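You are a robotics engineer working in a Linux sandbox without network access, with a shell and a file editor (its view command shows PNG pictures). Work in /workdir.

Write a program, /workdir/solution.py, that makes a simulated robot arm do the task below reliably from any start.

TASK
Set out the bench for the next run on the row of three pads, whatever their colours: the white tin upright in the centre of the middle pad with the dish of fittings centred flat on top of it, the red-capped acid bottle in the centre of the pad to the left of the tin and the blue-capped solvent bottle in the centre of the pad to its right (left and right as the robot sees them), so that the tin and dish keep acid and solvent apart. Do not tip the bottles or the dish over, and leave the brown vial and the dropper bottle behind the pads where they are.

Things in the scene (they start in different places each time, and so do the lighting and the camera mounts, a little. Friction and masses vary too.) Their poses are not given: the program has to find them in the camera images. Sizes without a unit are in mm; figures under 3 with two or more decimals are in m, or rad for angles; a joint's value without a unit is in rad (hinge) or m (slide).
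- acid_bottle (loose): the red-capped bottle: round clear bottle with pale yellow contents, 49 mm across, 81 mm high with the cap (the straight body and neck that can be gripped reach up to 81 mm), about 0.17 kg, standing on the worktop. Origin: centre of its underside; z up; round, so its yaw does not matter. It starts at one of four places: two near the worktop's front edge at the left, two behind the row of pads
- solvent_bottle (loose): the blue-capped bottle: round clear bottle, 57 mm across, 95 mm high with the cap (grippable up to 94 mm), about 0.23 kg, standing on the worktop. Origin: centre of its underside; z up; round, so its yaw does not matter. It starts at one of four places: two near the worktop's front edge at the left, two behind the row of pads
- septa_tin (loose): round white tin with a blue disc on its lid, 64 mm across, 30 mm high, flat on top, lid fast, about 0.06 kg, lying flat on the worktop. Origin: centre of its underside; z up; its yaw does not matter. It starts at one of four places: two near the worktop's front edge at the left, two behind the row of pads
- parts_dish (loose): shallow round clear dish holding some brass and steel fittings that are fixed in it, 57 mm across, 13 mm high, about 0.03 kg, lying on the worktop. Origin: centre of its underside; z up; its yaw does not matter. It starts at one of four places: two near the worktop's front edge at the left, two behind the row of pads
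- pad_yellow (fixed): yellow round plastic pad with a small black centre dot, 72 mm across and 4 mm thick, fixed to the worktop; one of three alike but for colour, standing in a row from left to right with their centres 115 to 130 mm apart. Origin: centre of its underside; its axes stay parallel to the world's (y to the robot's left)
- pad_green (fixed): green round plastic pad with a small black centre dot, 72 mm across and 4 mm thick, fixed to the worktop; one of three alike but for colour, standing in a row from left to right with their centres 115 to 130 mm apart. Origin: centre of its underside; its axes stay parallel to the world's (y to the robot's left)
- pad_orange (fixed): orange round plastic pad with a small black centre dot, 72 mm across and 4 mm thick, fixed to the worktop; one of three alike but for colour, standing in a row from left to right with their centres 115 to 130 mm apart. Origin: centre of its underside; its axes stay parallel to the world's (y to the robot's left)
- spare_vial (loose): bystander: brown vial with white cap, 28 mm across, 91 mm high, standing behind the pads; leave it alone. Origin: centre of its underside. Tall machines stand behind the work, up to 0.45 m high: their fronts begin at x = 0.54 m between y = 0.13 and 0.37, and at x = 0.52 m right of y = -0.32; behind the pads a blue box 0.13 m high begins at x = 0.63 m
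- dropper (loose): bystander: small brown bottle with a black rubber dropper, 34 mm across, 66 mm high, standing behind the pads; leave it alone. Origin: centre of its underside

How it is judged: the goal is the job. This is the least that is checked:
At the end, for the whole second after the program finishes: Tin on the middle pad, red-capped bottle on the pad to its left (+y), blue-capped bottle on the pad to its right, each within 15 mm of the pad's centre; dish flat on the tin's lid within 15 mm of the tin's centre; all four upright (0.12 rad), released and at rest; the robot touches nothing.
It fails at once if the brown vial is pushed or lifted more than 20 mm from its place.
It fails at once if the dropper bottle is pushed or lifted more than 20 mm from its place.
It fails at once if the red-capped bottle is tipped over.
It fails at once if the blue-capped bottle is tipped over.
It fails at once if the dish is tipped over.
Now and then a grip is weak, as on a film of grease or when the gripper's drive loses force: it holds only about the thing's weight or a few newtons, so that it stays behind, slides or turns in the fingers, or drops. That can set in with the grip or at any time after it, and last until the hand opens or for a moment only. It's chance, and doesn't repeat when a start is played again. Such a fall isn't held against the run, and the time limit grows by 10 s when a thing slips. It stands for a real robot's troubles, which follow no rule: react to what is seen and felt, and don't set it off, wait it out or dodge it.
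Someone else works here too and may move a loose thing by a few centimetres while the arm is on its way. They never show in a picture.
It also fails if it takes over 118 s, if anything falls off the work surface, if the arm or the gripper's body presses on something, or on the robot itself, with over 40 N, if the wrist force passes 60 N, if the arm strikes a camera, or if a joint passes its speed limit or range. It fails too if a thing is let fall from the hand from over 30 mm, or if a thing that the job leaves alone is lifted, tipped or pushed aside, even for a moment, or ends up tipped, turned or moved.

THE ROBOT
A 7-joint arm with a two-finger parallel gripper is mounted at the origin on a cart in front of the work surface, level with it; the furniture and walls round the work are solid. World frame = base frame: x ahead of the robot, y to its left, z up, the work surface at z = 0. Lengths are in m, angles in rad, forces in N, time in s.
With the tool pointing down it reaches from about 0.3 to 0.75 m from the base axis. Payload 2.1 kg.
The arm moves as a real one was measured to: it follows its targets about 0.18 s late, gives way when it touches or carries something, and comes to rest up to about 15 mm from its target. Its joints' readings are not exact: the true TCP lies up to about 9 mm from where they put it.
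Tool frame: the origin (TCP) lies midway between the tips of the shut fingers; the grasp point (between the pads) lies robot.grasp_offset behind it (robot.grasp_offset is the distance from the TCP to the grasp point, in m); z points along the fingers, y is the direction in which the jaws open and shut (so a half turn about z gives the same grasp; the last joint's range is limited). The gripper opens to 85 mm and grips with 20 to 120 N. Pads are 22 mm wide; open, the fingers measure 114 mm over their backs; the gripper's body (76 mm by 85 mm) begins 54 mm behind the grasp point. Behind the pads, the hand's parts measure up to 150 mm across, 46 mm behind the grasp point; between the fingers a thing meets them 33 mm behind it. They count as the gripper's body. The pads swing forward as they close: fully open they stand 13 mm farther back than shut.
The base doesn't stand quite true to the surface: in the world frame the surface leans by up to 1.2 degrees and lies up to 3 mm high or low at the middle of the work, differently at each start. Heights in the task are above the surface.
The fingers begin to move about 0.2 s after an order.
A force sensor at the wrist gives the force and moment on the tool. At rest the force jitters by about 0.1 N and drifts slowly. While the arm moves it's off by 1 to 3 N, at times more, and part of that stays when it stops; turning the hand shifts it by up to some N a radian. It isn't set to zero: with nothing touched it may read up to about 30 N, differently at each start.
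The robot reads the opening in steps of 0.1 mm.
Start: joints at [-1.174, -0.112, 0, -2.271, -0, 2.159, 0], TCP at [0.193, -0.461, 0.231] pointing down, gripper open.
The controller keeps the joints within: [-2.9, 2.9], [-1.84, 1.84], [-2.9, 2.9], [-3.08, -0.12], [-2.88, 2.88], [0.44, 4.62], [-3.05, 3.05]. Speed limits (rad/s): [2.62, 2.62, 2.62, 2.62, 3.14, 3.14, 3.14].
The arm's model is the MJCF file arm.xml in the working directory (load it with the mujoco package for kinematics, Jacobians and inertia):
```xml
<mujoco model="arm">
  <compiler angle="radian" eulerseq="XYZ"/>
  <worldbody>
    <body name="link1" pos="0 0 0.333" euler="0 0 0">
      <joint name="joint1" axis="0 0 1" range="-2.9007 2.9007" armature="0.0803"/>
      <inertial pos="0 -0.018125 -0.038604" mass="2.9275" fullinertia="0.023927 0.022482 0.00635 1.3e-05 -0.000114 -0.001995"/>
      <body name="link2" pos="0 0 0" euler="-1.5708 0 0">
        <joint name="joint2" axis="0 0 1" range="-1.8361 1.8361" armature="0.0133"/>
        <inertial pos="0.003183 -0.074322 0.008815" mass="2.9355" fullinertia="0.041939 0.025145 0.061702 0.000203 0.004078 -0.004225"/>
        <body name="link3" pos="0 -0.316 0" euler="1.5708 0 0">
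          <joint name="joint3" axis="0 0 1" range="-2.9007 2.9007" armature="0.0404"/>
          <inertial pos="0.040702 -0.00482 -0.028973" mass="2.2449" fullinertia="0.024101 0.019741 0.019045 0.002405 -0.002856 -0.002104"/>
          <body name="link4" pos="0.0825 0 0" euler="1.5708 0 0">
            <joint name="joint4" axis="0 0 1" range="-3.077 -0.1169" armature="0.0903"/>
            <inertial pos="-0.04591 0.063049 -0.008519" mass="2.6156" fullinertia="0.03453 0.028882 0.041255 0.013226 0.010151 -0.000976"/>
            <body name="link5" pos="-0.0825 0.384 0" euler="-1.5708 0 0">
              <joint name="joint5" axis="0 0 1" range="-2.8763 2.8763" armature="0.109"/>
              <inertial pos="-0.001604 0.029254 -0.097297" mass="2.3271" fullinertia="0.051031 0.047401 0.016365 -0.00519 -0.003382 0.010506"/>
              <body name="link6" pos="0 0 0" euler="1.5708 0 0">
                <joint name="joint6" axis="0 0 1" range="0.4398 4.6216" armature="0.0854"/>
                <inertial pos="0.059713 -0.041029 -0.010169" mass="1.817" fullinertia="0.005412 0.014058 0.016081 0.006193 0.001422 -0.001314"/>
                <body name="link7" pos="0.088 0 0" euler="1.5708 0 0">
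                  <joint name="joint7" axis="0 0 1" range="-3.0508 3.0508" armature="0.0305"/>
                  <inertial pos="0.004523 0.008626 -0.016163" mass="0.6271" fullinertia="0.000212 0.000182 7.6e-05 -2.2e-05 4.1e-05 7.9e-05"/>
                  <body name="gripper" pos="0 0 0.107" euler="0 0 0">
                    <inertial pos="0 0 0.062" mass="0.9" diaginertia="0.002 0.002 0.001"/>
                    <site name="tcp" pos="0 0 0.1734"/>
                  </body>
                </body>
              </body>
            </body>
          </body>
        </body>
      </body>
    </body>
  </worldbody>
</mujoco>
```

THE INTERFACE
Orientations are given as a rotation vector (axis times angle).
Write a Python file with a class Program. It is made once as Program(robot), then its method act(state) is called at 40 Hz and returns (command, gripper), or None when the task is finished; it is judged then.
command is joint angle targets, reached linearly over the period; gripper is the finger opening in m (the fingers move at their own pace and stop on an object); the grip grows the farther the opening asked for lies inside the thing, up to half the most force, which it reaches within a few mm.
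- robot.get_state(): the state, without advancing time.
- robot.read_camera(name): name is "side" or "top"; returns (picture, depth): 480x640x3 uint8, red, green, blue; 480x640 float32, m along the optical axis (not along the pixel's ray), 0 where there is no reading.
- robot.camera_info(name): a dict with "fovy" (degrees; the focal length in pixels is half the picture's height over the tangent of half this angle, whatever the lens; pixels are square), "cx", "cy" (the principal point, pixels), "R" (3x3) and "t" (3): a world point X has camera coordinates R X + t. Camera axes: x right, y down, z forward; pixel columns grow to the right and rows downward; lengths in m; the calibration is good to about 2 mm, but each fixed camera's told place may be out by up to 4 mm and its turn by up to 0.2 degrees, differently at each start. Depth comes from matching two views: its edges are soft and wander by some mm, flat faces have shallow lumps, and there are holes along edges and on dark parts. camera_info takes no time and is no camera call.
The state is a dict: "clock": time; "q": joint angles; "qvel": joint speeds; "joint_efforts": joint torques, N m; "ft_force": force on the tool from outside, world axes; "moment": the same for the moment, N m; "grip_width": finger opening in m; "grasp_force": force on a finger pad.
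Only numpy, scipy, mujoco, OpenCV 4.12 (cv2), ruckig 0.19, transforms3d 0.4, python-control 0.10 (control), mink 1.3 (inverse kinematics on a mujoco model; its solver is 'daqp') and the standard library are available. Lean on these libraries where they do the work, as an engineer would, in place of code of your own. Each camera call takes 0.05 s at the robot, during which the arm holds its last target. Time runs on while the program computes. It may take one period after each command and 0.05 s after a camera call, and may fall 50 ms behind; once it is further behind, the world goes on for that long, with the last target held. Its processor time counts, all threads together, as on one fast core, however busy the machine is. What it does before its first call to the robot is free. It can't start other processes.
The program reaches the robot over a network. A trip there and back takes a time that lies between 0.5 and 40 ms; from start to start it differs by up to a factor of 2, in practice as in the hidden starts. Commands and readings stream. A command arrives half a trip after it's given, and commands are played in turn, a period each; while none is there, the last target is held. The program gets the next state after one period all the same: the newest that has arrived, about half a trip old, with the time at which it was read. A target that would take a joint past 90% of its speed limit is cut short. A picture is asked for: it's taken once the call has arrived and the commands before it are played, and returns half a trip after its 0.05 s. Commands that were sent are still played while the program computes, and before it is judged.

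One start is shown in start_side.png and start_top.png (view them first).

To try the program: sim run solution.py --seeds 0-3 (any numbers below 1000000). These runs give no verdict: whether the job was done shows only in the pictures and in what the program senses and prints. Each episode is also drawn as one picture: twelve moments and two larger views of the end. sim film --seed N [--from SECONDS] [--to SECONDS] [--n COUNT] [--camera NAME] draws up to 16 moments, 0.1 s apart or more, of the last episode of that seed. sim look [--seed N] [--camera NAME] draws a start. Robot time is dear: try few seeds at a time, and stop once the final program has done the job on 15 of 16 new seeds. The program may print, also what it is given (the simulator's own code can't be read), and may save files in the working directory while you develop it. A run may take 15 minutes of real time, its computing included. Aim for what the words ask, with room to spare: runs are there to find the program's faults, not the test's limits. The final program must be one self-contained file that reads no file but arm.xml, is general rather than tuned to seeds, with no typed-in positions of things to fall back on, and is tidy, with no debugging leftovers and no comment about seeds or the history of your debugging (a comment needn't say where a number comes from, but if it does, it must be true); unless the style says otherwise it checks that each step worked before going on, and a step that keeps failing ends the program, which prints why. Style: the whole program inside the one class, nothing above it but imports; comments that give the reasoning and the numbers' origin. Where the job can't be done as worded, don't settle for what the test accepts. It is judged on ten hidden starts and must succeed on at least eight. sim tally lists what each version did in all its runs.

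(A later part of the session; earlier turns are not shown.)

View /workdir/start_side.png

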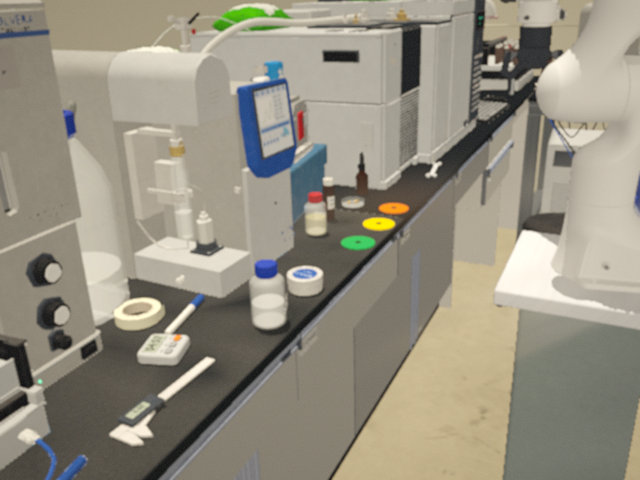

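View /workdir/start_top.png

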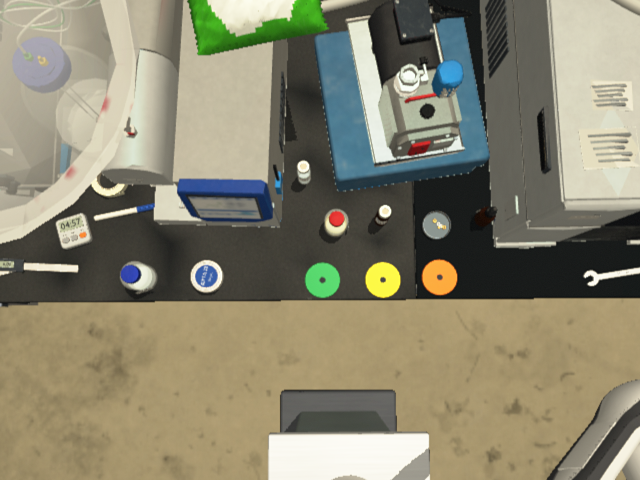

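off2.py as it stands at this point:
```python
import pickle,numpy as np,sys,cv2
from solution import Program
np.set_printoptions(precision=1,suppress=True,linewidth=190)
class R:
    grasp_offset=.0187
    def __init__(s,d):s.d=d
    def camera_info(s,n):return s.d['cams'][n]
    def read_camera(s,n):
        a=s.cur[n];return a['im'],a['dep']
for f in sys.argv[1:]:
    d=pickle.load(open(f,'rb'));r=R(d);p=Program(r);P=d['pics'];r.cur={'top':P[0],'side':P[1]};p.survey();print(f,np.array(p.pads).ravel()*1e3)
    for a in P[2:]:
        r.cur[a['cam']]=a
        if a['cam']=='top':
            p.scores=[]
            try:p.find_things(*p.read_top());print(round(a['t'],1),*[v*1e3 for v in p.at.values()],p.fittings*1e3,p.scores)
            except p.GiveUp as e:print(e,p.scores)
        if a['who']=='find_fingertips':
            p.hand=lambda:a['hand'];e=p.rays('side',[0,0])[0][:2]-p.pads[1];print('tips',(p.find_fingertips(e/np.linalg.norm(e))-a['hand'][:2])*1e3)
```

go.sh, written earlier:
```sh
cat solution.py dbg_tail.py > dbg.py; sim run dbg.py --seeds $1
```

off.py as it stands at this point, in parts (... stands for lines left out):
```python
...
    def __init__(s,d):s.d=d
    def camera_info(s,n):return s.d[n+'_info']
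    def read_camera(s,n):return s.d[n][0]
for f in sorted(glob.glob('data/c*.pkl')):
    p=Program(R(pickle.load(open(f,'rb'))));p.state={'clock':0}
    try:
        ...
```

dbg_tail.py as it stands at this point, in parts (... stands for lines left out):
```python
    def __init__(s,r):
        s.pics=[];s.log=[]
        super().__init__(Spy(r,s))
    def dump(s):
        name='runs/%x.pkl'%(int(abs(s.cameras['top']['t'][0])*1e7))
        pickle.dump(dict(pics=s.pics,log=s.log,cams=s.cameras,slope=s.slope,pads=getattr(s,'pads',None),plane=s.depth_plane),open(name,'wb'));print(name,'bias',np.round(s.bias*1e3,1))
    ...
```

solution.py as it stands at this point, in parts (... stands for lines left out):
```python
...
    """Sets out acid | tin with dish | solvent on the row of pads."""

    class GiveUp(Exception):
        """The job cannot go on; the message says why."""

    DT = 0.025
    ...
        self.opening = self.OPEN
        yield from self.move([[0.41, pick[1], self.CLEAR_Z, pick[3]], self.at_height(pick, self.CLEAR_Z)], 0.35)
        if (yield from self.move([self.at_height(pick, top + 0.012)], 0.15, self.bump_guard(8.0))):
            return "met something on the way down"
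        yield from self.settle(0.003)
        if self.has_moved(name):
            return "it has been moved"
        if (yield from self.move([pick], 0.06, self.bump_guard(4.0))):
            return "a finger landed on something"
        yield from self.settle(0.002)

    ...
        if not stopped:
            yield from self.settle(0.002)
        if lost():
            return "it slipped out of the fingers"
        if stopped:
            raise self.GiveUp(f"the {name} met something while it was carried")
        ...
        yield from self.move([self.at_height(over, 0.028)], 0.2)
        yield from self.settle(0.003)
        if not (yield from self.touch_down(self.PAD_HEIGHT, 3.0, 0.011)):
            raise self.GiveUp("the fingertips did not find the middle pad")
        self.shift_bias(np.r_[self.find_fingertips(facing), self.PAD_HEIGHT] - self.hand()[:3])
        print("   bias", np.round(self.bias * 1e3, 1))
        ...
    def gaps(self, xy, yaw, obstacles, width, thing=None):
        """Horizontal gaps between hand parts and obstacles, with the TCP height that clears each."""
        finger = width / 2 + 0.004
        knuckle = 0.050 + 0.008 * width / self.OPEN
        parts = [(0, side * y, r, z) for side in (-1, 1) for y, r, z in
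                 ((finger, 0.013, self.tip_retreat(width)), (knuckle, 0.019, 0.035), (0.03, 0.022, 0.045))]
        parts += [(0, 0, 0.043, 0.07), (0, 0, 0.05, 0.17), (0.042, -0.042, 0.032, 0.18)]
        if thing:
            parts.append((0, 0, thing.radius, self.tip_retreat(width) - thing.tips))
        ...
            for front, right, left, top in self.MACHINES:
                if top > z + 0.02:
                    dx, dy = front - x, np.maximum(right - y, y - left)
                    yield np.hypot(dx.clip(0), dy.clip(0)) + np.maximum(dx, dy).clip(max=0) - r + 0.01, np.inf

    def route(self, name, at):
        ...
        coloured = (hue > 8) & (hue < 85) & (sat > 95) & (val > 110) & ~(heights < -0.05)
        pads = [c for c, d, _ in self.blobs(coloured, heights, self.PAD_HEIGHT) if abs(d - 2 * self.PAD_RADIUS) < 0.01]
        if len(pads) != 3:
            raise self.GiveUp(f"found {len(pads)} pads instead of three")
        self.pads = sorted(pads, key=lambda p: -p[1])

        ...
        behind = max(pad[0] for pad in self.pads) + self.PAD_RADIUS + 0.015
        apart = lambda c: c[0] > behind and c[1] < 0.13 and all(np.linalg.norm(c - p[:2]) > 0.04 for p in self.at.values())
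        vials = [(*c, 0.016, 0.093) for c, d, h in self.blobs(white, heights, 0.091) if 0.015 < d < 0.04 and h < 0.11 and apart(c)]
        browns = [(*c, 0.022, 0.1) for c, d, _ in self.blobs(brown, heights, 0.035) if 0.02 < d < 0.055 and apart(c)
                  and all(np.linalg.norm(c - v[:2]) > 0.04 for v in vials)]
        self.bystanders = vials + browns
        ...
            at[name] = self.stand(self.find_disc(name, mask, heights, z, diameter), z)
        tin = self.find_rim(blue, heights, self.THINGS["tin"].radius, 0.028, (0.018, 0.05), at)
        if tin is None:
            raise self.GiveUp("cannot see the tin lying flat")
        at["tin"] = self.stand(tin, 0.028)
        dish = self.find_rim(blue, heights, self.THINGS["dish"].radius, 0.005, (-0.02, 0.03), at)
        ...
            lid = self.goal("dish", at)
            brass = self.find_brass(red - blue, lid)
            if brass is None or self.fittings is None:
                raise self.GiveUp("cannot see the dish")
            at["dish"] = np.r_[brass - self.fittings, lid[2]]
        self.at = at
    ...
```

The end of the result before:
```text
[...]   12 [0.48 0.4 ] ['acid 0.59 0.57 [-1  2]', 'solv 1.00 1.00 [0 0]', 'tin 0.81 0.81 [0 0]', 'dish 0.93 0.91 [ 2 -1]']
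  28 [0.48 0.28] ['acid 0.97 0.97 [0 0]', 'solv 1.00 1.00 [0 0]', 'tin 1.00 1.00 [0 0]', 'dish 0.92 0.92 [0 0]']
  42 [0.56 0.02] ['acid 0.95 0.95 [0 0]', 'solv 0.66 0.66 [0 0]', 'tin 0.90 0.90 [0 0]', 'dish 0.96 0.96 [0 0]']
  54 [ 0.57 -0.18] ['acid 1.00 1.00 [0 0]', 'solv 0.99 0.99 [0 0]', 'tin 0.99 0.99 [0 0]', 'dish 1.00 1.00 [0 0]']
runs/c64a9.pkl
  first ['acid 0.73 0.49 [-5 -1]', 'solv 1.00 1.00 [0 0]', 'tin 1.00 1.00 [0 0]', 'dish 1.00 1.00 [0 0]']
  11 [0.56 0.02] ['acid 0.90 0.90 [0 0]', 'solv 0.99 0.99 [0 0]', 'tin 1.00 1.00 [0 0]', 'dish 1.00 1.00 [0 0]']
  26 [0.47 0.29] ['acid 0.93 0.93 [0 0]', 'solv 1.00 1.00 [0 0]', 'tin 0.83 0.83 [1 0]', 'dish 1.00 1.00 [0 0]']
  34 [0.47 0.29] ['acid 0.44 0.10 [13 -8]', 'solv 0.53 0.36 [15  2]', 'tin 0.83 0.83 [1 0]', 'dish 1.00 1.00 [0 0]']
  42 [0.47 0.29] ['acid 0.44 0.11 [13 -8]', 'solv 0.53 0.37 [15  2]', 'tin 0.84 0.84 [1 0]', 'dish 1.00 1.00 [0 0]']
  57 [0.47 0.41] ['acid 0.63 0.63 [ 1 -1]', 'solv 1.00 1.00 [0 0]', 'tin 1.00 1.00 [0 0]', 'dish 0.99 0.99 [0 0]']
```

```bash
cd /workdir; python3 - <<'E'
import re
s=open('solution.py').read()
s=re.sub(r'    MACHINES = .*?0\.35\)\)\n','''    MACHINES = ((0.545, 0.13, 0.29, 0.45), (0.565, 0.29, 0.39, 0.45), (0.52, -1.0, -0.31, 0.45),
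                (0.635, -0.04, 0.13, 0.13), (0.643, -0.12, -0.04, 0.13), (0.655, -0.2, -0.12, 0.13),
                (0.666, -0.31, -0.2, 0.13), (0.668, -0.22, -0.04, 0.35))
''',s,count=1,flags=re.S)
s=s.replace("- r + 0.01, np.inf","- r, np.inf").replace("knuckle = 0.050 + 0.008 * width","knuckle = 0.043 + 0.017 * width").replace("(knuckle, 0.019, 0.035)","(knuckle, 0.017, 0.04)")
s=s.replace("(0, 0, 0.043, 0.07), (0, 0, 0.05, 0.17)","(0, 0, 0.040, 0.07), (0, 0, 0.046, 0.17)")
s=s.replace("(*c, 0.022, 0.1)","(*c, 0.020, 0.09)")
open('solution.py','w').write(s)
E
cat > feas.py <<'E'
import pickle,numpy as np,glob
from solution import Program
np.set_printoptions(precision=3,suppress=True,linewidth=170)
class R:
    def __init__(s,d):s.d=d
    def camera_info(s,n):return s.d[n+'_info']
    def read_camera(s,n):return s.d[n][0]
rng=np.random.default_rng(0);bad=N=0
for f in sorted(glob.glob('data/c*.pkl')):
    p=Program(R(pickle.load(open(f,'rb'))));p.state={'clock':0};p.survey();A=list(p.at.values())
    for k in range(20):
        p.at=dict(zip(p.THINGS,[A[i].copy() for i in rng.permutation(4)]));m=rng.choice(list(p.THINGS));a=rng.uniform(0,7);d=rng.uniform(.015,.04)
        p.at[m][:2]+=d*np.array([np.cos(a),np.sin(a)])
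        if p.at[m][0]<.445:continue
        todo=list(p.THINGS);N+=1;at0=dict(p.at)
        try:
            while todo:
                n=p.choose(todo);p.at[n]=p.goal(n,p.at);todo.remove(n)
        except p.GiveUp as e: bad+=1;print(f,m,at0[m],round(d,3),e,np.array(p.bystanders)[:,:2].ravel())
print(bad,N)
E
python3 feas.py
```

```text
data/c0.pkl solvent [0.507 0.296 0.   ] 0.036 there is no room for the hand to move the solvent [ 0.578 -0.066  0.575 -0.271]
data/c0.pkl acid [0.501 0.28  0.   ] 0.035 there is no room for the hand to move the acid [ 0.578 -0.066  0.575 -0.271]
data/c4.pkl acid [0.501 0.269 0.   ] 0.034 there is no room for the hand to move the acid [ 0.591 -0.084  0.571 -0.281]
data/c5.pkl acid [ 0.593 -0.005  0.   ] 0.036 there is no room for the hand to move the acid [ 0.582 -0.08   0.573 -0.279]
4 156
```

```bash
cd /workdir; cat > solution.py <<'E'
import collections
import functools

import cv2
import mink
import mujoco
import numpy as np
import ruckig
from scipy import ndimage, sparse
from scipy.sparse import csgraph
from scipy.spatial.transform import Rotation


class Program:
    """Sets out acid | tin with dish | solvent on the row of three pads.

    The loop is: stand back, look, move one thing that is out of place, and look again, so every
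    placement is checked and a thing that was dropped or shifted is simply fetched again.

    Places are given as the top camera sees them, with z counted from the leaning worktop. A hand
    pose is (x, y, z, yaw) of the TCP, pointing down. Steps that take time are generators that
    yield once per control period.
    """

    class GiveUp(Exception):
        """The job cannot go on; the message says why."""

    DT = 0.025
    OPEN = 0.085

    # radius, height and mass are the task's. `tips` is the height of the fingertips above the
    # thing's underside, `slide` how far it can then slide down before its straight wall ends.
    # Trial grips showed the bottles tapering above about 58 and 70 mm, so they are held by the body,
    # as low as leaves some 9 mm between cap and palm. The dish's tips just clear the ground.
    Thing = collections.namedtuple("Thing", "radius height mass tips slide")
    THINGS = {
        "acid": Thing(0.0245, 0.081, 0.17, 0.042, 0.016),
        "solvent": Thing(0.0285, 0.095, 0.23, 0.055, 0.016),
        "tin": Thing(0.032, 0.030, 0.06, 0.009, 0.021),
        "dish": Thing(0.0285, 0.013, 0.03, 0.0035, 0.010),
    }
    PAD_RADIUS, PAD_HEIGHT = 0.036, 0.004

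    # Fixed equipment as (front x, right y, left y, height): the task's figures, refined from the
    # depth pictures. Left machine (2), right machine, the slanted blue box (4) and the pump on it.
    MACHINES = (
        (0.545, 0.13, 0.29, 0.45), (0.565, 0.29, 0.39, 0.45), (0.52, -1.0, -0.31, 0.45),
        (0.635, -0.04, 0.13, 0.13), (0.643, -0.12, -0.04, 0.13), (0.655, -0.2, -0.12, 0.13),
        (0.666, -0.31, -0.2, 0.13), (0.668, -0.22, -0.04, 0.35),
    )
    CLEAR_X = 0.34  # from here back, the arm hides none of the worktop from the top camera
    CLEAR_Z = 0.135  # 36 mm above the tallest thing, the solvent bottle on its pad

    # A thing is re-set if it is over a third of the permitted 15 mm off centre; two thirds will do
    # when time is short.
    CENTRED, GOOD_ENOUGH = 0.005, 0.010
    TRANSFER_TIME = 16.0  # s, a typical long transfer in trial runs
    MAX_TRIES = 5

    # Lag (with the network's), spring and dry friction that fit logged moves of this arm. Joints 3
    # and 5 stay still when the hand points down, so they need no friction term.
    LAG = 0.21
    JOINT_STIFFNESS = np.diag([40.0, 30, 50, 25, 35, 25, 10])
    FLANGE_STIFFNESS = np.diag([400.0, 400, 400, 15, 15, 15])
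    FRICTION = np.array([0.45, 1.05, 0, 1.2, 0, 0.42, 0.5])

    def __init__(self, robot):
        self.model = mujoco.MjModel.from_xml_path("arm.xml")
        self.measured = mink.Configuration(self.model)
        self.wanted = mink.Configuration(self.model)
        self.tcp_task = mink.FrameTask("tcp", "site", 1.0, 1.0)
        self.elbow_task = mink.PostureTask(self.model, [0, 0, 1.0, 0, 0, 0, 0])  # keeps the elbow up
        self.elbow_task.set_target(np.zeros(7))
        self.robot = robot
        self.cameras = {name: robot.camera_info(name) for name in ("top", "side")}

        self.state = None
        self.deadline = 118.0
        self.pose = None  # where the hand should be
        self.opening = self.OPEN
        self.load = 0.0  # weight in the hand, N
        self.bias = np.zeros(3)  # where the hand is seen, less where the joint readings put it
        self.trim = np.zeros(6)  # integral correction of position and orientation
        self.trimming = np.ones(6)  # 0 on axes where contact would wind the correction up
        self.rubbing = np.zeros(7)  # direction in which each joint last moved, -1 to 1
        self.history = collections.deque(maxlen=15)
        self.forces = collections.deque(maxlen=8)

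        self.slope = np.zeros(2)  # of the worktop, dz/dx and dz/dy
        self.depth_plane = None  # the worktop as the top camera's depth reports it
        self.pads = []  # centres, left to right
        self.at = {}  # thing -> centre of its underside
        self.bystanders = []  # (x, y, radius, height)
        self.fittings = None  # centre of the brass, less the centre of the dish
        self.side_view = None  # side picture taken with the last look
        self.alarms, self.false_alarms = set(), set()
        self.steps = self.run()

    def act(self, state):
        self.state = state
        self.forces.append(state["ft_force"])
        self.measured.update(state["q"])
        try:
            next(self.steps)
        except StopIteration:
            return None
        return self.servo(), self.opening

    # ------------------------------------------------------------------ the job

    def run(self):
        try:
            yield from self.job()
            self.say("done; off centre by " + ", ".join(f"{n} {self.error(n) * 1e3:.1f} mm" for n in self.THINGS))
        except self.GiveUp as why:
            self.say(f"stopped: {why}")

    def say(self, text):
        print(f"{self.state['clock']:5.1f} s  {text}")

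    def job(self):
        self.survey()
        self.wanted.update(self.state["q"])
        self.pose = self.hand()
        yield from self.calibrate()
        tries, centred, placed = collections.Counter(), set(), None
        while True:
            yield from self.stand_back()
            yield from self.look()
            if placed:
                self.learn_from(placed)
            centred |= {n for n in self.THINGS if self.error(n) < self.CENTRED}
            todo = [n for n in self.THINGS if self.error(n) > self.GOOD_ENOUGH]
            spare = self.deadline - self.state["clock"] - self.TRANSFER_TIME * len(todo)
            if spare > 2 * self.TRANSFER_TIME:  # enough for a touch-up and for a mishap in it
                todo += [n for n in self.THINGS if n not in todo and n not in centred and tries[n] < 3]
            if not todo:
                return
            name = self.choose(todo)
            if tries[name] == self.MAX_TRIES:
                raise self.GiveUp(f"the {name} is still out of place after {self.MAX_TRIES} tries")
            if self.deadline - self.state["clock"] < 0.7 * self.TRANSFER_TIME:
                raise self.GiveUp(f"no time left to move the {name}")
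            tries[name] += 1
            centred.discard(name)
            trouble = yield from self.transfer(name)
            self.say(f"{name}: {trouble or 'set down'}")
            placed = None if trouble else name

    def goal(self, name, at):
        if name == "dish":
            return at["tin"] + [0, 0, self.THINGS["tin"].height]
        return np.r_[self.pads[("acid", "tin", "solvent").index(name)], self.PAD_HEIGHT]

    def error(self, name):
        return np.linalg.norm(self.at[name] - self.goal(name, self.at))

    def calibrate(self):
        """Ties the arm to the cameras by resting the shut fingertips on the middle pad.

        Joint readings and camera mounts together can be out by more than the 10 mm that the open
        fingers have on either side of the tin. The touch gives the height, the side view the rest.
        """
        self.opening = 0.0
        facing = self.eye("side")[:2] - self.pads[1]
        facing /= np.linalg.norm(facing)
        over = np.r_[self.pads[1], self.CLEAR_Z, np.arctan2(-facing[1], -facing[0])]
        yield from self.move([over + [-0.06, -0.05, 0.025, 0], over], 0.4)
        yield from self.move([self.at_height(over, 0.028)], 0.2)
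        yield from self.settle(0.003)
        if not (yield from self.touch_down(self.PAD_HEIGHT, 0.011)):
            raise self.GiveUp("the fingertips did not find the middle pad")
        self.shift_bias(np.r_[self.find_fingertips(facing), self.PAD_HEIGHT] - self.hand()[:3])
        yield from self.rise()
        self.opening = self.OPEN

    def learn_from(self, name):
        """The jaws centre what they hold, so a miss along their axis is the hand's own offset."""
        if self.error(name) < 0.015:  # anything larger has another cause
            jaws = np.array([-np.sin(self.pose[3]), np.cos(self.pose[3]), 0])
            self.shift_bias(0.7 * ((self.at[name] - self.goal(name, self.at)) @ jaws) * jaws)

    def shift_bias(self, change):
        self.bias += change
        self.pose = self.pose + np.r_[change, 0]  # the same place, so the arm does not jump

    def transfer(self, name):
        """Moves one thing to its goal and ends above it, empty. Returns what went wrong, if anything."""
        thing = self.THINGS[name]
        path = self.route(name, self.at)[1] + [0, 0, self.grip_height(thing), 0]
        pick = self.at_height(path[0], self.at[name][2] + self.grip_height(thing))
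        trouble = yield from self.reach(name, pick)
        if not trouble:
            trouble = (yield from self.grip(thing)) or (yield from self.carry(name, path))
            yield from self.release(thing)
        yield from self.rise()
        return trouble

    def reach(self, name, pick):
        """Brings the open fingers round the thing, pausing just above it to see that nothing has moved."""
        self.opening = self.OPEN
        hover = self.at_height(pick, self.CLEAR_Z)
        yield from self.move([np.r_[0.41, hover[1:]], hover], 0.35)  # sideways only well before the machines
        above = self.at_height(pick, self.at[name][2] + self.THINGS[name].height + 0.012)
        if (yield from self.move([above], 0.15, self.bump_guard(8.0))):
            return "met something on the way down"
        yield from self.settle(0.003)
        self.alarms = self.moved_things(name) - self.false_alarms
        if self.alarms:
            return f"looking again, the {' and '.join(sorted(self.alarms))} may have been moved"
        if (yield from self.move([pick], 0.06, self.bump_guard(4.0))):
            return "a finger landed on something"
        yield from self.settle(0.002)

    def grip(self, thing):
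        """Closes slowly, so that the first pad to arrive does not knock the thing; regrips if it is weak.

        A sound grip reads about 60 N and 3 mm less than the thing's width (trial runs).
        """
        self.trimming[:] = 0
        for attempt in range(3):
            if attempt:
                yield from self.release(thing)
            yield from self.fingers_to(2 * thing.radius - 0.011, 0.06)
            yield from self.wait(0.35)
            width, force = self.state["grip_width"], self.state["grasp_force"]
            if not -0.007 < width - 2 * thing.radius < 0.003:
                return f"the fingers closed to {width * 1e3:.0f} mm, which is not its width"
            if force > 25:
                return None
            self.say(f"weak grip, {force:.0f} N")
        return "the grip stays weak"

    def carry(self, name, path):
        """Takes the held thing along the path and lowers it until it is felt to stand."""
        thing = self.THINGS[name]
        grip_z, start_z, width = self.grip_height(thing), self.pose[2], self.state["grip_width"]
        bumped = self.bump_guard(12.0)

        def slid():
            return self.state["grip_width"] < width - 0.0015

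        def empty():
            return self.state["grip_width"] < self.opening + 0.001

        def nearest():
            return np.linalg.norm(path - self.pose, axis=1).argmin()

        # The jaws do not centre the thing along the pads' width, so carry that offset along.
        across = np.c_[np.cos(path[:, 3]), np.sin(path[:, 3])]
        path[:, :2] += ((self.hand()[:2] - path[0, :2]) @ across[0]) * across
        self.load, self.trimming[:] = 9.81 * thing.mass, 1

        # Lift by more than it can slide: a thing that stays behind is then felt to go, not dragged.
        stopped = yield from self.move([self.at_height(path[0], start_z + thing.slide + 0.008)], 0.08, slid)
        if not stopped:
            stopped = yield from self.move(path, 0.15, lambda: slid() or bumped())
        if not stopped:
            yield from self.settle(0.002)
        doubt = 0.005
        if slid():
            self.deadline += 10.0
            yield from self.wait(0.3)
            if empty() or self.pose[2] - grip_z - thing.slide < 0.014:
                return "it slipped in the fingers"
            # It hangs by its shoulder, too high to let go: go on a little higher and land with care.
            if (yield from self.move(path[nearest():] + [0, 0, 0.012, 0], 0.1, empty)):
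                return "it slipped out of the fingers"
            doubt += thing.slide + 0.005
        elif stopped:
            yield from self.move(path[nearest()::-1], 0.1, empty)
            yield from self.touch_down(start_z, thing.slide)
            return "it met something on the way and was taken back"

        if name == "dish":
            self.fittings = Rotation.from_euler("z", path[-1, 3] - path[0, 3]).apply([*self.fittings, 0])[:2]
        if not (yield from self.touch_down(self.goal(name, self.at)[2] + grip_z, doubt)):
            return "no landing was felt"

    def release(self, thing):
        """Opens to 10 mm a side, which is less than the gap that routes keep to other things."""
        self.trimming[:], self.load = 0, 0.0
        yield from self.fingers_to(2 * thing.radius + 0.02, 0.1)
        yield from self.wait(0.2)

    # ------------------------------------------------------------------ motion

    @staticmethod
    def at_height(pose, z):
        return np.array([pose[0], pose[1], z, pose[3]])

    def tip_retreat(self, width):
        """How far the fingertips stand behind the TCP: on an arc, to the task's 13 mm when fully open."""
        return 0.013 * (width / self.OPEN) ** 2.5

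    def grip_height(self, thing):
        return thing.tips - self.tip_retreat(2 * thing.radius)

    def surface(self, points):
        """World height of the worktop under the points, taking it as 0 at the middle of the work."""
        return (points[..., :2] - [0.5, 0.0]) @ self.slope

    def tcp(self):
        frame = self.measured.get_transform_frame_to_world("tcp", "site")
        return frame.translation(), frame.rotation().as_matrix()

    def hand(self):
        """The hand's measured pose."""
        p, axes = self.tcp()
        return np.r_[p + self.bias - [0, 0, self.surface(p)], np.arctan2(axes[1, 0], axes[0, 0])]

    def servo(self):
        """Joint targets that bring the soft, sticky arm to self.pose."""
        p = self.pose[:3] - self.bias
        p[2] += self.surface(p)
        turn = Rotation.from_euler("xz", [np.pi, self.pose[3]])
        now = self.state["clock"]
        self.history.append((now, p, turn))

        # Integrate the error against the pose asked for one lag ago: not at speed, where the lag is
        # uncertain, and not within a small dead band, where the joints would only stick and slip.
        _, due_p, due_turn = min(self.history, key=lambda entry: abs(entry[0] - now + self.LAG))
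        true_p, true_axes = self.tcp()
        error = np.r_[due_p - true_p, (due_turn * Rotation.from_matrix(true_axes).inv()).as_rotvec()]
        dead_band, most = np.repeat([0.0004, 0.003], 3), np.repeat([0.015, 0.05], 3)
        error -= error.clip(-dead_band, dead_band)
        _, old_p, old_turn = self.history[0]
        speed = (np.linalg.norm(p - old_p) + 0.1 * (turn * old_turn.inv()).magnitude()) / (14 * self.DT)
        self.trim += 2.0 * self.DT * self.trimming * error / (1 + (speed / 0.03) ** 2)
        self.trim = self.trim.clip(-most, most)

        before = self.wanted.q
        aim = mink.SO3.from_matrix((Rotation.from_rotvec(self.trim[3:]) * turn).as_matrix())
        self.tcp_task.set_target(mink.SE3.from_rotation_and_translation(aim, p + self.trim[:3]))
        for _ in range(2):
            velocity = mink.solve_ik(self.wanted, [self.tcp_task, self.elbow_task], self.DT, "daqp", 1e-6)
            self.wanted.integrate_inplace(velocity, self.DT)

        # Stretch the arm's spring by just what friction and the load will take from it.
        step = self.wanted.q - before
        self.rubbing += (np.sign(step) - self.rubbing) * (1 - np.exp(-np.abs(step) / 0.002))
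        jac = np.zeros((6, 7))
        mujoco.mj_jacBody(self.model, self.wanted.data, jac[:3], jac[3:], self.model.body("gripper").id)
        stiffness = self.JOINT_STIFFNESS + jac.T @ self.FLANGE_STIFFNESS @ jac
        return self.wanted.q + np.linalg.solve(stiffness, self.FRICTION * self.rubbing + jac[2] * self.load)

    def wait(self, seconds):
        for _ in range(round(seconds / self.DT)):
            yield

    def fingers_to(self, opening, speed):
        count = round(abs(opening - self.opening) / (speed * self.DT))
        for self.opening in np.linspace(self.opening, opening, count + 2)[1:]:
            yield

    def move(self, waypoints, speed, guard=None):
        """Follows the waypoints with rounded corners. Returns True if the guard cut the move short."""
        points = np.vstack([self.pose, waypoints])
        # A radian of yaw counts as 0.22 m, which keeps the last joint below 2 rad/s.
        along = np.r_[0, np.cumsum(np.linalg.norm(np.diff(points, axis=0) * [1, 1, 1, 0.22], axis=1) + 1e-9)]
        limits, timing = ruckig.InputParameter(1), ruckig.Trajectory(1)
        limits.target_position = [along[-1]]
        limits.max_velocity, limits.max_acceleration, limits.max_jerk = [speed], [max(0.4, 3 * speed)], [10.0]
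        ruckig.Ruckig(1).calculate(limits, timing)
        times = np.arange(-0.1, timing.duration + 0.125, self.DT).clip(0, timing.duration)
        travelled = [timing.at_time(t)[0][0] for t in times]
        poses = np.column_stack([np.interp(travelled, along, column) for column in points.T])
        for self.pose in ndimage.gaussian_filter1d(poses, 2.5, axis=0, mode="nearest"):
            yield
            if guard and guard():
                # The target runs a lag ahead of the hand; take it back to where the hand is.
                for self.pose in np.linspace(self.pose, self.hand(), 5)[1:]:
                    yield
                return True
        self.pose = points[-1]
        return False

    def settle(self, tolerance):
        yield from self.wait(self.LAG)
        for _ in range(30):
            if np.linalg.norm((self.hand() - self.pose)[:3]) < tolerance:
                return
            yield

    def force_since(self, tare):
        return np.mean(list(self.forces)[-3:], axis=0) - tare

    def bump_guard(self, newtons):
        tare = np.mean(self.forces, axis=0)
        return lambda: np.linalg.norm(self.force_since(tare)) > newtons

    def touch_down(self, z, doubt):
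        """Lowers the hand until it meets support, expected at z, give or take doubt. Returns whether it did."""
        tare = np.mean(self.forces, axis=0)

        def felt():
            return self.force_since(tare)[2] > 3.0 + 0.5 * self.load

        self.trimming[2] = 0
        for _ in range(3):
            landed = False
            if self.pose[2] > z + doubt:
                landed = yield from self.move([self.at_height(self.pose, z + doubt)], 0.045, felt)
            if not landed and not (yield from self.move([self.at_height(self.pose, z - doubt - 0.016)], 0.018, felt)):
                return False
            # Motion can fake a few newtons, so lean on the support: a real one does not give way.
            self.trimming[:] = 0
            met = self.hand()[2]
            self.pose = self.at_height(self.pose, met - 0.003)
            yield from self.wait(0.25)
            if self.hand()[2] > met - 0.002:
                return True
        return False

    def rise(self):
        self.trimming[:] = 1
        yield from self.move([self.at_height(self.pose, self.CLEAR_Z)], 0.15)

    def stand_back(self):
        yield from self.move([np.r_[self.CLEAR_X, self.pose[1:]]], 0.35)
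        yield from self.wait(0.15)

    # ------------------------------------------------------------------ planning

    def gaps(self, xy, yaw, obstacles, width, thing=None):
        """For each part of the hand and each obstacle: their gap in plan, and the TCP height that clears it.

        Parts are upright cylinders (x, y in the hand's plan, radius, underside above the TCP), after
        the task's figures for the gripper and the pictures for the wrist and the knob on its side.
        """
        finger, knuckle = width / 2 + 0.004, 0.043 + 0.017 * width / self.OPEN
        one_side = (finger, 0.013, self.tip_retreat(width)), (knuckle, 0.017, 0.04), (0.03, 0.022, 0.045)
        parts = [(0, side * y, radius, z) for side in (-1, 1) for y, radius, z in one_side]
        parts += [(0, 0, 0.040, 0.07), (0, 0, 0.046, 0.17), (0.042, -0.042, 0.032, 0.18)]
        if thing:
            parts.append((0, 0, thing.radius, -self.grip_height(thing)))
        cos, sin = np.cos(yaw), np.sin(yaw)
        for a, b, radius, z in parts:
            x, y = xy[0] + a * cos - b * sin, xy[1] + a * sin + b * cos
            for ox, oy, size, top in obstacles:
                yield np.hypot(x - ox, y - oy) - radius - size, top - z
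            for front, right, left, top in self.MACHINES:
                if top > z + 0.02:
                    dx, dy = front - x, np.maximum(right - y, y - left)
                    yield np.hypot(dx.clip(0), dy.clip(0)) + np.maximum(dx, dy).clip(max=0) - radius, np.inf

    def route(self, name, at):
        """The cheapest way to carry a thing to its goal: (cost, rows of x, y, its lift, yaw).

        Height costs, because a bottle that slips from low down lands on its feet; so does passing
        close to anything. The route never goes nearer the worktop's edge than its ends are.
        A cost of 100 or more means that the hand has no room at one of the ends.
        """
        thing, start, goal = self.THINGS[name], at[name], self.goal(name, at)
        grip_z = self.grip_height(thing)
        others = {n: (*p[:2], self.THINGS[n].radius, p[2] + self.THINGS[n].height) for n, p in at.items() if n != name}
        if name == "tin" and at["dish"][2] > self.PAD_HEIGHT:
            del others["dish"]  # it rides along
        obstacles = list(others.values()) + self.bystanders
        yaws = np.radians(np.arange(-135, 31, 15))  # half a turn, with the wrist's knob mostly facing away

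        def end_cost(p, landing):
            around = [o for o in obstacles if o[3] > p[2] + 0.001]  # not what it stands on
            gap = np.min([g for g, z in self.gaps(p, yaws, around, self.OPEN) if z + 0.008 > p[2] + grip_z], axis=0)
            if landing and any(np.hypot(*(p[:2] - o[:2])) < thing.radius + o[2] + 0.003 for o in around):
                return np.full(len(yaws), 1000.0)
            return np.where(gap > 0, 3 * (1 - gap / 0.03).clip(0) ** 2, 100 - 1000 * gap)

        # On a 1 cm grid of places and yaws: the lift needed there, and the price per metre.
        xs = np.arange(min(start[0], goal[0]), 0.64, 0.01)
        ys = np.arange(min(start[1], goal[1]) - 0.05, max(start[1], goal[1]) + 0.06, 0.01)
        x, y, yaw = np.meshgrid(xs, ys, yaws, indexing="ij")
        headroom = max(0.02, thing.slide + 0.004)  # still clear after an unnoticed slide
        lift, crowding = np.full(x.shape, headroom + self.PAD_HEIGHT), np.zeros(x.shape)
        for gap, z in self.gaps((x, y), yaw, obstacles, 2 * thing.radius, thing):
            if np.isinf(z):
                crowding = np.maximum(crowding, 20 * (1 - gap / 0.025).clip(0) ** 2)
            elif z > grip_z:
                lift = np.where(gap < 0.016, np.maximum(lift, z - grip_z + headroom), lift)
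        last_joint = np.arctan2(y, x) - yaw
        toll = 1 + (lift - headroom) / 0.012 + crowding + 1e4 * (last_joint > 2.7)

        index = np.arange(x.size).reshape(x.shape)
        source, sink = x.size, x.size + 1
        edges = []
        for step in ((1, 0, 0), (0, 1, 0), (1, 1, 0), (1, -1, 0), (0, 0, 1)):
            a = tuple(slice(max(0, -d), n - max(0, d)) for d, n in zip(step, x.shape))
            b = tuple(slice(max(0, d), n - max(0, -d)) for d, n in zip(step, x.shape))
            length = np.linalg.norm(np.multiply(step, (0.01, 0.01, 0.05)))
            edges.append((index[a].ravel(), index[b].ravel(), length * (toll[a] + toll[b]).ravel() / 2))
        for node, p in ((source, start), (sink, goal)):
            cell = np.abs(xs - p[0]).argmin(), np.abs(ys - p[1]).argmin()
            # Other things being equal, the jaws stand across the row, where the bench is open.
            cost = end_cost(p, node == sink) + 0.01 * toll[cell] + 0.03 * np.abs(yaws + np.pi / 2)
            edges.append((np.full(len(yaws), node), index[cell], cost))
        rows, columns, costs = map(np.concatenate, zip(*edges))
        graph = sparse.csr_matrix((costs, (rows, columns)), shape=(sink + 1, sink + 1))
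        total, onward = csgraph.dijkstra(graph, directed=False, indices=sink, return_predecessors=True)

        nodes = [onward[source]]
        while onward[nodes[-1]] != sink:
            nodes.append(onward[nodes[-1]])
        path = np.column_stack([v.ravel()[[nodes[0], *nodes, nodes[-1]]] for v in (x, y, lift, yaw)])
        path[:2, :2], path[-2:, :2] = start[:2], goal[:2]
        # Ramps that reach each height a centimetre before it is needed.
        along = np.r_[0, np.cumsum(np.linalg.norm(np.diff(path[:, :2], axis=0), axis=1))]
        path[:, 2] = np.max(path[:, 2] - 1.5 * (np.abs(along[:, None] - along) - 0.01).clip(0), axis=1)
        return total[source], path

    def choose(self, todo):
        """The first move of the cheapest order in which the things can be moved (tin before dish)."""
        @functools.cache
        def best(left):
            at = dict(self.at)
            for name in self.THINGS:
                if name in todo and name not in left:
                    at[name] = self.goal(name, at)
            options = [(self.route(name, at)[0] + best(left - {name})[0], name)
                       for name in left if name != "dish" or "tin" not in left]
            return min(options, default=(0.0, None))

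        first = best(frozenset(todo))[1]
        if self.route(first, self.at)[0] >= 100:
            raise self.GiveUp(f"the hand has no room to move the {first}")
        return first

    # ------------------------------------------------------------------ camera geometry

    def focal(self, camera):
        return 240 / np.tan(np.radians(self.cameras[camera]["fovy"]) / 2)

    def eye(self, camera):
        return -self.cameras[camera]["t"] @ self.cameras[camera]["R"]

    def rays(self, camera, pixels):
        info = self.cameras[camera]
        return (pixels - [info["cx"], info["cy"]]) / self.focal(camera) @ info["R"][:2] + info["R"][2]

    def project(self, camera, points):
        info, points = self.cameras[camera], np.array(points, float)
        points[..., 2] += self.surface(points)
        seen = points @ info["R"].T + info["t"]
        return seen[..., :2] / seen[..., 2:] * self.focal(camera) + [info["cx"], info["cy"]]

    def locate(self, camera, pixel, z):
        """Where a pixel's ray is z above the worktop. Known heights are far better than the depth readings."""
        eye, ray = self.eye(camera), self.rays(camera, pixel)
        return (eye + ray * (z + self.surface(eye) - eye[2]) / (ray[2] - ray[:2] @ self.slope))[:2]

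    def cloud(self, camera, depth):
        rays = self.rays(camera, np.dstack(np.meshgrid(np.arange(640), np.arange(480))))
        return self.eye(camera) + rays * np.where(depth > 0, depth, np.nan)[..., None]

    def sample(self, image, x, y, z):
        """Values of a top-camera image at the given places."""
        pixels = self.project("top", np.stack(np.broadcast_arrays(x, y, z), axis=-1)).astype(np.float32)
        return cv2.remap(image.astype(np.float32), pixels[..., 0], pixels[..., 1], cv2.INTER_LINEAR)

    @staticmethod
    def fit_worktop(cloud):
        """Plane z = a x + b y + c through the bare worktop, dropping what stands on it step by step."""
        p = cloud.reshape(-1, 3)
        p = p[(np.abs(p - [0.55, 0, 0]) < [0.11, 0.5, 0.03]).all(axis=1)]
        design, keep = np.c_[p[:, :2], np.ones(len(p))], np.ones(len(p), bool)
        for tolerance in (0.01, 0.006, 0.004, 0.004, 0.004):
            plane = np.linalg.lstsq(design[keep], p[keep, 2], rcond=None)[0]
            keep = np.abs(design @ plane - p[:, 2]) < tolerance
        return plane

    def read_top(self):
        """The top picture, and each pixel's height above the worktop (NaN without a reading)."""
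        picture, depth = self.robot.read_camera("top")
        cloud = self.cloud("top", depth)
        if self.depth_plane is None:
            self.depth_plane = self.fit_worktop(cloud)
        return picture, cloud[..., 2] - cloud[..., :2] @ self.depth_plane[:2] - self.depth_plane[2]

    # ------------------------------------------------------------------ finding things

    @staticmethod
    def in_work_area(x, y):
        """The strip between the worktop's edge and the equipment, where all the places lie."""
        return (x > 0.425) & (x < 0.635) & (y > -0.31) & (y < 0.5)

    def survey(self):
        """Finds the worktop and the pads while they are still bare, and checks that all else is there."""
        picture, heights = self.read_top()
        self.side_view, depth = self.robot.read_camera("side")
        # The side camera is a second witness for the lean along the bench, but sees too little across it.
        self.slope = np.array([self.depth_plane[0], (self.depth_plane[1] + self.fit_worktop(self.cloud("side", depth))[1]) / 2])
        hue, saturation, value = cv2.split(cv2.cvtColor(picture, cv2.COLOR_RGB2HSV))
        orange_to_green = (hue > 8) & (hue < 85) & (saturation > 95) & (value > 110) & ~(heights < -0.05)
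        pads = [centre for centre, diameter, _ in self.blobs(orange_to_green, heights, self.PAD_HEIGHT)
                if abs(diameter - 2 * self.PAD_RADIUS) < 0.01]
        if len(pads) != 3:
            raise self.GiveUp(f"found {len(pads)} pads instead of three")
        self.pads = sorted(pads, key=lambda pad: -pad[1])
        self.find_things(picture, heights)
        if not self.bystanders:
            raise self.GiveUp("cannot see the vial and the dropper bottle, so cannot keep clear of them")

    def look(self):
        """Finds everything afresh; a thing that is not found gets a second to come to rest."""
        before = self.at
        for last_chance in (False, False, True):
            try:
                self.find_things(*self.read_top())
                break
            except self.GiveUp:
                if last_chance:
                    raise
                yield from self.wait(0.5)
        self.side_view = self.robot.read_camera("side")[0]
        # The top camera has the last word, or a misleading shadow could stop the same reach for ever.
        self.false_alarms = {n for n in self.alarms if np.linalg.norm(self.at[n] - before[n]) < 0.004}
        self.alarms = set()

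    def find_things(self, picture, heights):
        red, green, blue = cv2.split(picture.astype(np.float32))
        is_red = (red - np.maximum(green, blue) > 0.45 * red) & (red > 90) & (green - blue < 0.25 * red)
        is_blue = (blue - red > 0.25 * blue) & (blue - red > 30)
        at = {"acid": self.find_bottle("acid", is_red, heights, 0.030),  # cap diameters as seen in the pictures
              "solvent": self.find_bottle("solvent", is_blue, heights, 0.035)}

        # In the blue channel, tin and dish are bright discs on the worktop and on the pads alike.
        # The tin has height; the clear dish leaves no trace in the depth.
        at["tin"] = self.find_rim("tin", blue, heights, 0.028, (0.018, 0.05), at)
        if at["tin"] is None:
            raise self.GiveUp("cannot see the tin lying flat")
        lid = self.goal("dish", at)
        ring = self.directions(24)
        label, border = (np.median(self.sample(blue - red, *(lid[:2] + r * ring).T[:, None], lid[2])) for r in (0.016, 0.028))
        if label < border + 8:
            raise self.GiveUp("the blue disc on the tin's lid is not facing up")

        # On the white lid the dish has no rim to see, so there it is placed by its brass fittings.
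        at["dish"] = self.find_rim("dish", blue, heights, 0.005, (-0.02, 0.03), at)
        if at["dish"] is None:
            brass = self.find_brass(red - blue, lid)
            if brass is None or self.fittings is None:
                raise self.GiveUp("cannot see the dish")
            at["dish"] = np.r_[brass - self.fittings, lid[2]]
        elif min(np.linalg.norm(at["dish"][:2] - pad) for pad in self.pads) > 0.06:  # no yellow pad under it
            brass = self.find_brass(red - blue, at["dish"])
            if brass is None:
                raise self.GiveUp("cannot see the fittings in the dish")
            self.fittings = brass - at["dish"][:2]
        self.at = at
        self.bystanders = self.find_bystanders(picture, heights) or self.bystanders

    def blobs(self, mask, heights, z):
        """Patches of a top-view mask, taken to lie at height z: (centre, diameter, height by depth)."""
        for contour in cv2.findContours(mask.astype(np.uint8), cv2.RETR_EXTERNAL, cv2.CHAIN_APPROX_SIMPLE)[0]:
            hull = cv2.convexHull(contour)
            if cv2.contourArea(hull) < 20:
                continue
            inside = cv2.fillConvexPoly(np.zeros(mask.shape, np.uint8), hull, 1)
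            moments = cv2.moments(inside, True)
            pixel = np.array([moments["m10"], moments["m01"]]) / moments["m00"]
            centre = self.locate("top", pixel, z)
            if self.in_work_area(*centre):
                scale = np.linalg.norm(self.locate("top", pixel + [1, 0], z) - centre)
                seen = heights[(inside > 0) & np.isfinite(heights)]
                yield centre, 2 * scale * np.sqrt(moments["m00"] / np.pi), np.percentile(seen, 70) if len(seen) else np.nan

    def stand(self, xy, z):
        """The underside of a thing whose feature at its height z appears at xy, allowing for a pad under it."""
        on_pad = min(np.linalg.norm(xy - pad) for pad in self.pads) < self.PAD_RADIUS
        base = self.PAD_HEIGHT if on_pad else 0.0
        return np.r_[self.locate("top", self.project("top", np.r_[xy, z]), z + base), base]

    def find_bottle(self, name, mask, heights, cap):
        """A cap of the right colour and size, at the height that it only has when the bottle stands."""
        z = self.THINGS[name].height
        found = [(abs(diameter / cap - 1), tuple(centre)) for centre, diameter, height in self.blobs(mask, heights, z)
                 if abs(diameter / cap - 1) < 0.3 and not abs(height - z) > 0.022]
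        if not found:
            raise self.GiveUp(f"cannot see the {name} bottle standing upright")
        return self.stand(np.array(min(found)[1]), z)

    @staticmethod
    def directions(count):
        angles = np.linspace(0, 2 * np.pi, count, endpoint=False)
        return np.c_[np.cos(angles), np.sin(angles)]

    def find_rim(self, name, image, heights, z, height_range, known):
        """A disc of the thing's radius, brighter than its surroundings for three quarters of the way round."""
        radius, step, ring = self.THINGS[name].radius, 0.002, self.directions(24)
        x, y = np.meshgrid(np.arange(0.39, 0.67, step), np.arange(-0.35, 0.54, step), indexing="ij")
        view = self.sample(image, x, y, z)
        level = cv2.blur(self.sample(np.nan_to_num(heights), x, y, z), (11, 11))

        def beside(offset):
            return np.roll(view, -np.round(offset / step).astype(int), (0, 1))

        score = np.sort([beside((radius - 0.004) * u) - beside((radius + 0.005) * u) for u in ring], axis=0)[5]
        score *= self.in_work_area(x, y) & (level > height_range[0]) & (level < height_range[1])
        for p in known.values():
            score[np.hypot(x - p[0], y - p[1]) < 0.035] = 0
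        if score.max() < 20:  # real rims scored 65 or more in trial pictures, and their absence about 1
            return None

        # Refine: move the centre until the edge is equally far along all spokes, ignoring the odd stray.
        xy = np.array([x.flat[score.argmax()], y.flat[score.argmax()]])
        radii = radius + np.linspace(-0.007, 0.007, 29)
        for _ in range(4):
            spokes = xy + radii[:, None, None] * ring
            profile = self.sample(image, spokes[..., 0], spokes[..., 1], z)
            edge = radii[ndimage.gaussian_filter1d(profile, 3, axis=0, order=1, mode="nearest").argmin(axis=0)]
            xy = xy + 2 * np.mean((edge - np.median(edge)).clip(-0.001, 0.001)[:, None] * ring, axis=0)
        return self.stand(xy, z)

    def find_brass(self, warmth, base):
        """The centre of the warm-coloured specks in a dish that lies about at base."""
        x, y = np.meshgrid(*[np.linspace(-0.027, 0.027, 55)] * 2)
        view = self.sample(warmth, base[0] + x, base[1] + y, base[2] + 0.005)
        inside = np.hypot(x, y) < 0.027
        excess = (view - np.percentile(view[inside], 75)) * inside
        if excess.max() < 20:
            return None
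        brass = excess > 0.45 * excess.max()
        return base[:2] + [x[brass].mean(), y[brass].mean()]

    def find_bystanders(self, picture, heights):
        """The vial by its white cap and the dropper bottle by its brown body, or [] unless both are seen."""
        _, saturation, value = cv2.split(cv2.cvtColor(picture, cv2.COLOR_RGB2HSV))
        red, green, _ = cv2.split(picture.astype(np.float32))
        white = (saturation < 70) & (value > 170) & ~(heights < 0.05)
        brown = (red - green > 6) & (red > 1.25 * green) & (value < 130)
        behind = max(pad[0] for pad in self.pads) + self.PAD_RADIUS + 0.015

        def unclaimed(centre, known):
            return centre[0] > behind and centre[1] < 0.13 and all(np.linalg.norm(centre - p[:2]) > 0.038 for p in known)

        # The task's sizes with a little to spare; the dropper's rubber stands some 25 mm higher still.
        vials = [(*centre, 0.016, 0.093) for centre, diameter, height in self.blobs(white, heights, 0.091)
                 if 0.015 < diameter < 0.04 and height < 0.11 and unclaimed(centre, self.at.values())]
        droppers = [(*centre, 0.020, 0.09) for centre, diameter, _ in self.blobs(brown, heights, 0.035)
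                    if 0.02 < diameter < 0.055 and unclaimed(centre, [*self.at.values(), *vials])]
        return vials + droppers if vials and droppers else []

    def find_fingertips(self, facing):
        """Where the shut fingertips stand on the middle pad, from the side camera.

        The pale finger pads are compared with the pad in the same camera, so that the error in its
        mount cancels. If they are not found, the joint readings are left to stand.
        """
        def offset(image, point, span):
            """From point to the bright patch that is seen near it, at the same height."""
            pixel, zoom = self.project("side", point), 4
            patch = cv2.getRectSubPix(image.astype(np.float32), span, tuple(pixel))
            patch = cv2.resize(patch, None, fx=zoom, fy=zoom, interpolation=cv2.INTER_CUBIC)
            bright = (patch > np.percentile(patch, [30, 96]).mean()).astype(np.uint8)
            _, _, stats, centres = cv2.connectedComponentsWithStats(cv2.morphologyEx(bright, cv2.MORPH_CLOSE, np.ones((9, 9))))
            shifts = (centres[1:] - (np.array(patch.shape[::-1]) - 1) / 2) / zoom
            best = np.argmax(stats[1:, cv2.CC_STAT_AREA] / (8 + np.linalg.norm(shifts, axis=1)))
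            return self.locate("side", pixel + shifts[best], point[2]) - point[:2]

        hand = self.hand()[:2]
        near_edge = np.r_[hand + 0.011 * facing, self.PAD_HEIGHT + self.robot.grasp_offset]  # pads are 22 mm wide
        miss = (offset(self.robot.read_camera("side")[0].min(axis=2), near_edge, (25, 31))
                - offset(np.ptp(self.side_view, axis=2), np.r_[self.pads[1], self.PAD_HEIGHT / 2], (47, 23)))
        return hand + miss if np.linalg.norm(miss) < 0.02 else hand

    def moved_things(self, target):
        """Things that no longer look as they did at the last look, to the side camera (which sees under the hand).

        In trial runs, shadows lowered the likeness of a thing in its place to 0.6. The arm may hide
        the others altogether, so they only count if they are recognised somewhere else.
        """
        picture, reach, moved = self.robot.read_camera("side")[0], 24, set()
        for name, base in self.at.items():
            thing = self.THINGS[name]
            outline = [base + [*(thing.radius * u), z] for u in self.directions(16) for z in (0, thing.height)]
            u, v, w, h = cv2.boundingRect(self.project("side", outline).astype(np.float32))
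            likeness = cv2.matchTemplate(picture[v - reach:v + h + reach, u - reach:u + w + reach],
                                         self.side_view[v:v + h, u:u + w], cv2.TM_CCOEFF_NORMED)
            best, in_place = likeness.max(), likeness[reach - 1:reach + 2, reach - 1:reach + 2].max()
            if name == target and (best > in_place + 0.06 or in_place < 0.45) or best > max(0.68, in_place + 0.12):
                moved.add(name)
        return moved
E
python3 - <<'E'
s=open('dbg_tail.py').read()
s=s.replace("    def dump(s):","""    def learn_from(s,n):
        e=(s.at[n]-s.goal(n,s.at))*1e3; y=s.pose[3]
        print('         err',np.round(e[:2],1),'jaw %.1f yaw %.0f'%(-np.sin(y)*e[0]+np.cos(y)*e[1],np.degrees(y)),'bias',np.round(s.bias*1e3,1)); super().learn_from(n)
    def dump(s):""")
open('dbg_tail.py','w').write(s)
E
sed -i 's/,p.scores//g;s/p.scores=\[\]/pass/' off.py off2.py; python3 off.py | grep data; python3 off2.py runs/* | tail -12; mkdir -p old; mv runs/* old; sh go.sh 2-5
```

```text
data/c0.pkl [ 0.4666  0.1051  0.4602 -0.0146  0.4647 -0.138 ] [ 0.5782 -0.0663  0.5747 -0.2707] [-0.0013 -0.0064] 0.2279829978942871
data/c1.pkl [ 0.4695  0.081   0.4691 -0.0445  0.4717 -0.1687] [ 0.582  -0.0824  0.5603 -0.2816] [-0.0043  0.0043] 0.20462536811828613
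data/c2.pkl [ 0.4567  0.047   0.462  -0.0766  0.4574 -0.2059] [ 0.5809 -0.0825  0.5822 -0.2762] [-0.0053  0.002 ] 0.20038604736328125
data/c3.pkl [ 0.4605  0.0469  0.4673 -0.0804  0.4683 -0.2   ] [ 0.5928 -0.0762  0.5646 -0.2797] [-0.0045  0.0028] 0.19458460807800293
data/c4.pkl [ 0.4628  0.0836  0.4657 -0.032   0.4642 -0.1606] [ 0.5914 -0.0845  0.5711 -0.281 ] [ 0.0047 -0.0053] 0.17860174179077148
data/c5.pkl [ 0.4626  0.0544  0.4645 -0.0756  0.4674 -0.2012] [ 0.5824 -0.08    0.5733 -0.2791] [-0.005  -0.0014] 0.2171018123626709
data/c6.pkl [ 0.4591  0.0663  0.4644 -0.0577  0.4682 -0.1848] [ 0.5795 -0.0798  0.5811 -0.2765] [-0.0054  0.0012] 0.20151853561401367
data/c7.pkl [ 0.4669  0.0352  0.4651 -0.0881  0.4639 -0.2144] [ 0.5922 -0.0731  0.5591 -0.2758] [-0.0019 -0.0041] 0.2115647792816162
runs/a7995.pkl [ 466.6  105.1  460.2  -14.6  464.7 -138. ]
seed 2: ran (69.77 s, 0.68 s of it while the program computed)
  peaks (forces smoothed over 0.04 s; joint_speed as a share of its limit): {'wrist_N': 7.18, 'joint_speed': 0.42}; upsets: ['acid_bottle was moved 19 mm at 2.6 s']
  printed:
     21.0 s  solvent: set down
             err [4.5 0.6] jaw 2.8 yaw -30 bias [ 1.6  1.6 -0.9]
     36.4 s  tin: set down
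             err [ 0.6 -0.1] jaw 0.3 yaw -45 bias [ 2.6  3.3 -0.9]
     52.2 s  dish: set down
             err [-0.1 -0.5] jaw -0.4 yaw -45 bias [ 2.8  3.5 -0.9]
     67.2 s  acid: set down
             err [-4.7 -1.2] jaw -2.5 yaw -135 bias [ 2.6  3.3 -0.9]
     68.3 s  done; off centre by acid 4.8 mm, solvent 4.6 mm, tin 0.5 mm, dish 0.3 mm
    runs/c64a9.pkl bias [ 1.3  4.5 -0.9]
seed 3: ran (78.74 s, 1.2 s of it while the program computed)
  peaks (forces smoothed over 0.04 s; joint_speed as a share of its limit): {'wrist_N': 8.86, 'joint_speed': 0.42}; upsets: ['acid_bottle was moved 25 mm at 23.6 s']
  printed:
     21.2 s  tin: set down
             err [-4.5  0.7] jaw -4.2 yaw -120 bias [-1.9 -3.2  1.1]
     27.1 s  solvent: looking again, the acid may have been moved
     31.5 s  solvent: looking again, the dish may have been moved
     37.7 s  weak grip, 15 N
     49.8 s  solvent: set down
             err [3.7 4.5] jaw 5.8 yaw -45 bias [-4.4 -1.7  1.1]
     64.1 s  acid: set down
             err [ 0.4 -2.4] jaw -1.9 yaw -30 bias [-1.6  1.1  1.1]
     76.0 s  dish: set down
             err [ 1.4 -1.9] jaw -0.9 yaw -30 bias [-2.3 -0.   1.1]
     77.2 s  done; off centre by acid 2.4 mm, solvent 5.8 mm, tin 4.6 mm, dish 2.3 mm
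    runs/b49d3.pkl bias [-2.6 -0.6  1.1]
seed 4: ran (80.63 s, 0.81 s of it while the program computed)
  peaks (forces smoothed over 0.04 s; joint_speed as a share of its limit): {'wrist_N': 8.03, 'joint_speed': 0.41}
  printed:
     23.7 s  solvent: set down
             err [4.7 3.5] jaw 5.4 yaw -30 bias [-6.5  2.2 -5.5]
     35.0 s  solvent: set down
             err [ 1.  -0.4] jaw 0.4 yaw -45 bias [-4.7  5.5 -5.5]
     48.9 s  tin: set down
             err [ 1.6 -2.8] jaw -1.6 yaw -30 bias [-4.5  5.7 -5.5]
     63.6 s  dish: set down
             err [-0.4 -1.3] jaw -1.2 yaw -45 bias [-5.   4.7 -5.5]
     78.0 s  acid: set down
             err [-0.4 -0.6] jaw -0.7 yaw -30 bias [-5.6  4.1 -5.5]
     79.1 s  done; off centre by acid 0.7 mm, solvent 1.1 mm, tin 3.3 mm, dish 1.4 mm
    runs/b20e9.pkl bias [-5.9  3.7 -5.5]
seed 5: ran (68.17 s, 0.46 s of it while the program computed)
  peaks (forces smoothed over 0.04 s; joint_speed as a share of its limit): {'wrist_N': 10.82, 'joint_speed': 0.42}
  printed:
     14.6 s  weak grip, 6 N
     25.3 s  tin: set down
             err [0.9 1.9] jaw 2.1 yaw -30 bias [-3.8  1.6 -0.6]
     38.3 s  dish: set down
             err [3.1 1.6] jaw 2.4 yaw -15 bias [-3.   2.8 -0.6]
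     52.0 s  acid: set down
             err [-0.6 -1.9] jaw -2.0 yaw -30 bias [-2.6  4.4 -0.6]
     65.5 s  solvent: set down
             err [-2.7 -0.3] jaw -1.7 yaw -135 bias [-3.3  3.2 -0.6]
     66.7 s  done; off centre by acid 2.0 mm, solvent 2.7 mm, tin 2.1 mm, dish 3.5 mm
    runs/b215e.pkl bias [-4.1  4.1 -0.6]
seed 2 drawn, picture: /workdir/pics/film_20_2.png
seed 3 drawn, picture: /workdir/pics/film_20_3.png
seed 4 drawn, picture: /workdir/pics/film_20_4.png
seed 5 drawn, picture: /workdir/pics/film_20_5.png
4 run
Traceback (most recent call last):
  File "/workdir/off2.py", line 19, in <module>
    p.hand=lambda:a['hand'];e=p.rays('side',[0,0])[0][:2]-p.pads[1];print('tips',(p.find_fingertips(e/np.linalg.norm(e))-a['hand'][:2])*1e3)
                              ~~~~~~^^^^^^^^^^^^^^
  File "/workdir/solution.py", line 537, in rays
    return (pixels - [info["cx"], info["cy"]]) / self.focal(camera) @ info["R"][:2] + info["R"][2]
            ~~~~~~~^~~~~~~~~~~~~~~~~~~~~~~~~~
TypeError: unsupported operand type(s) for -: 'list' and 'list'
```

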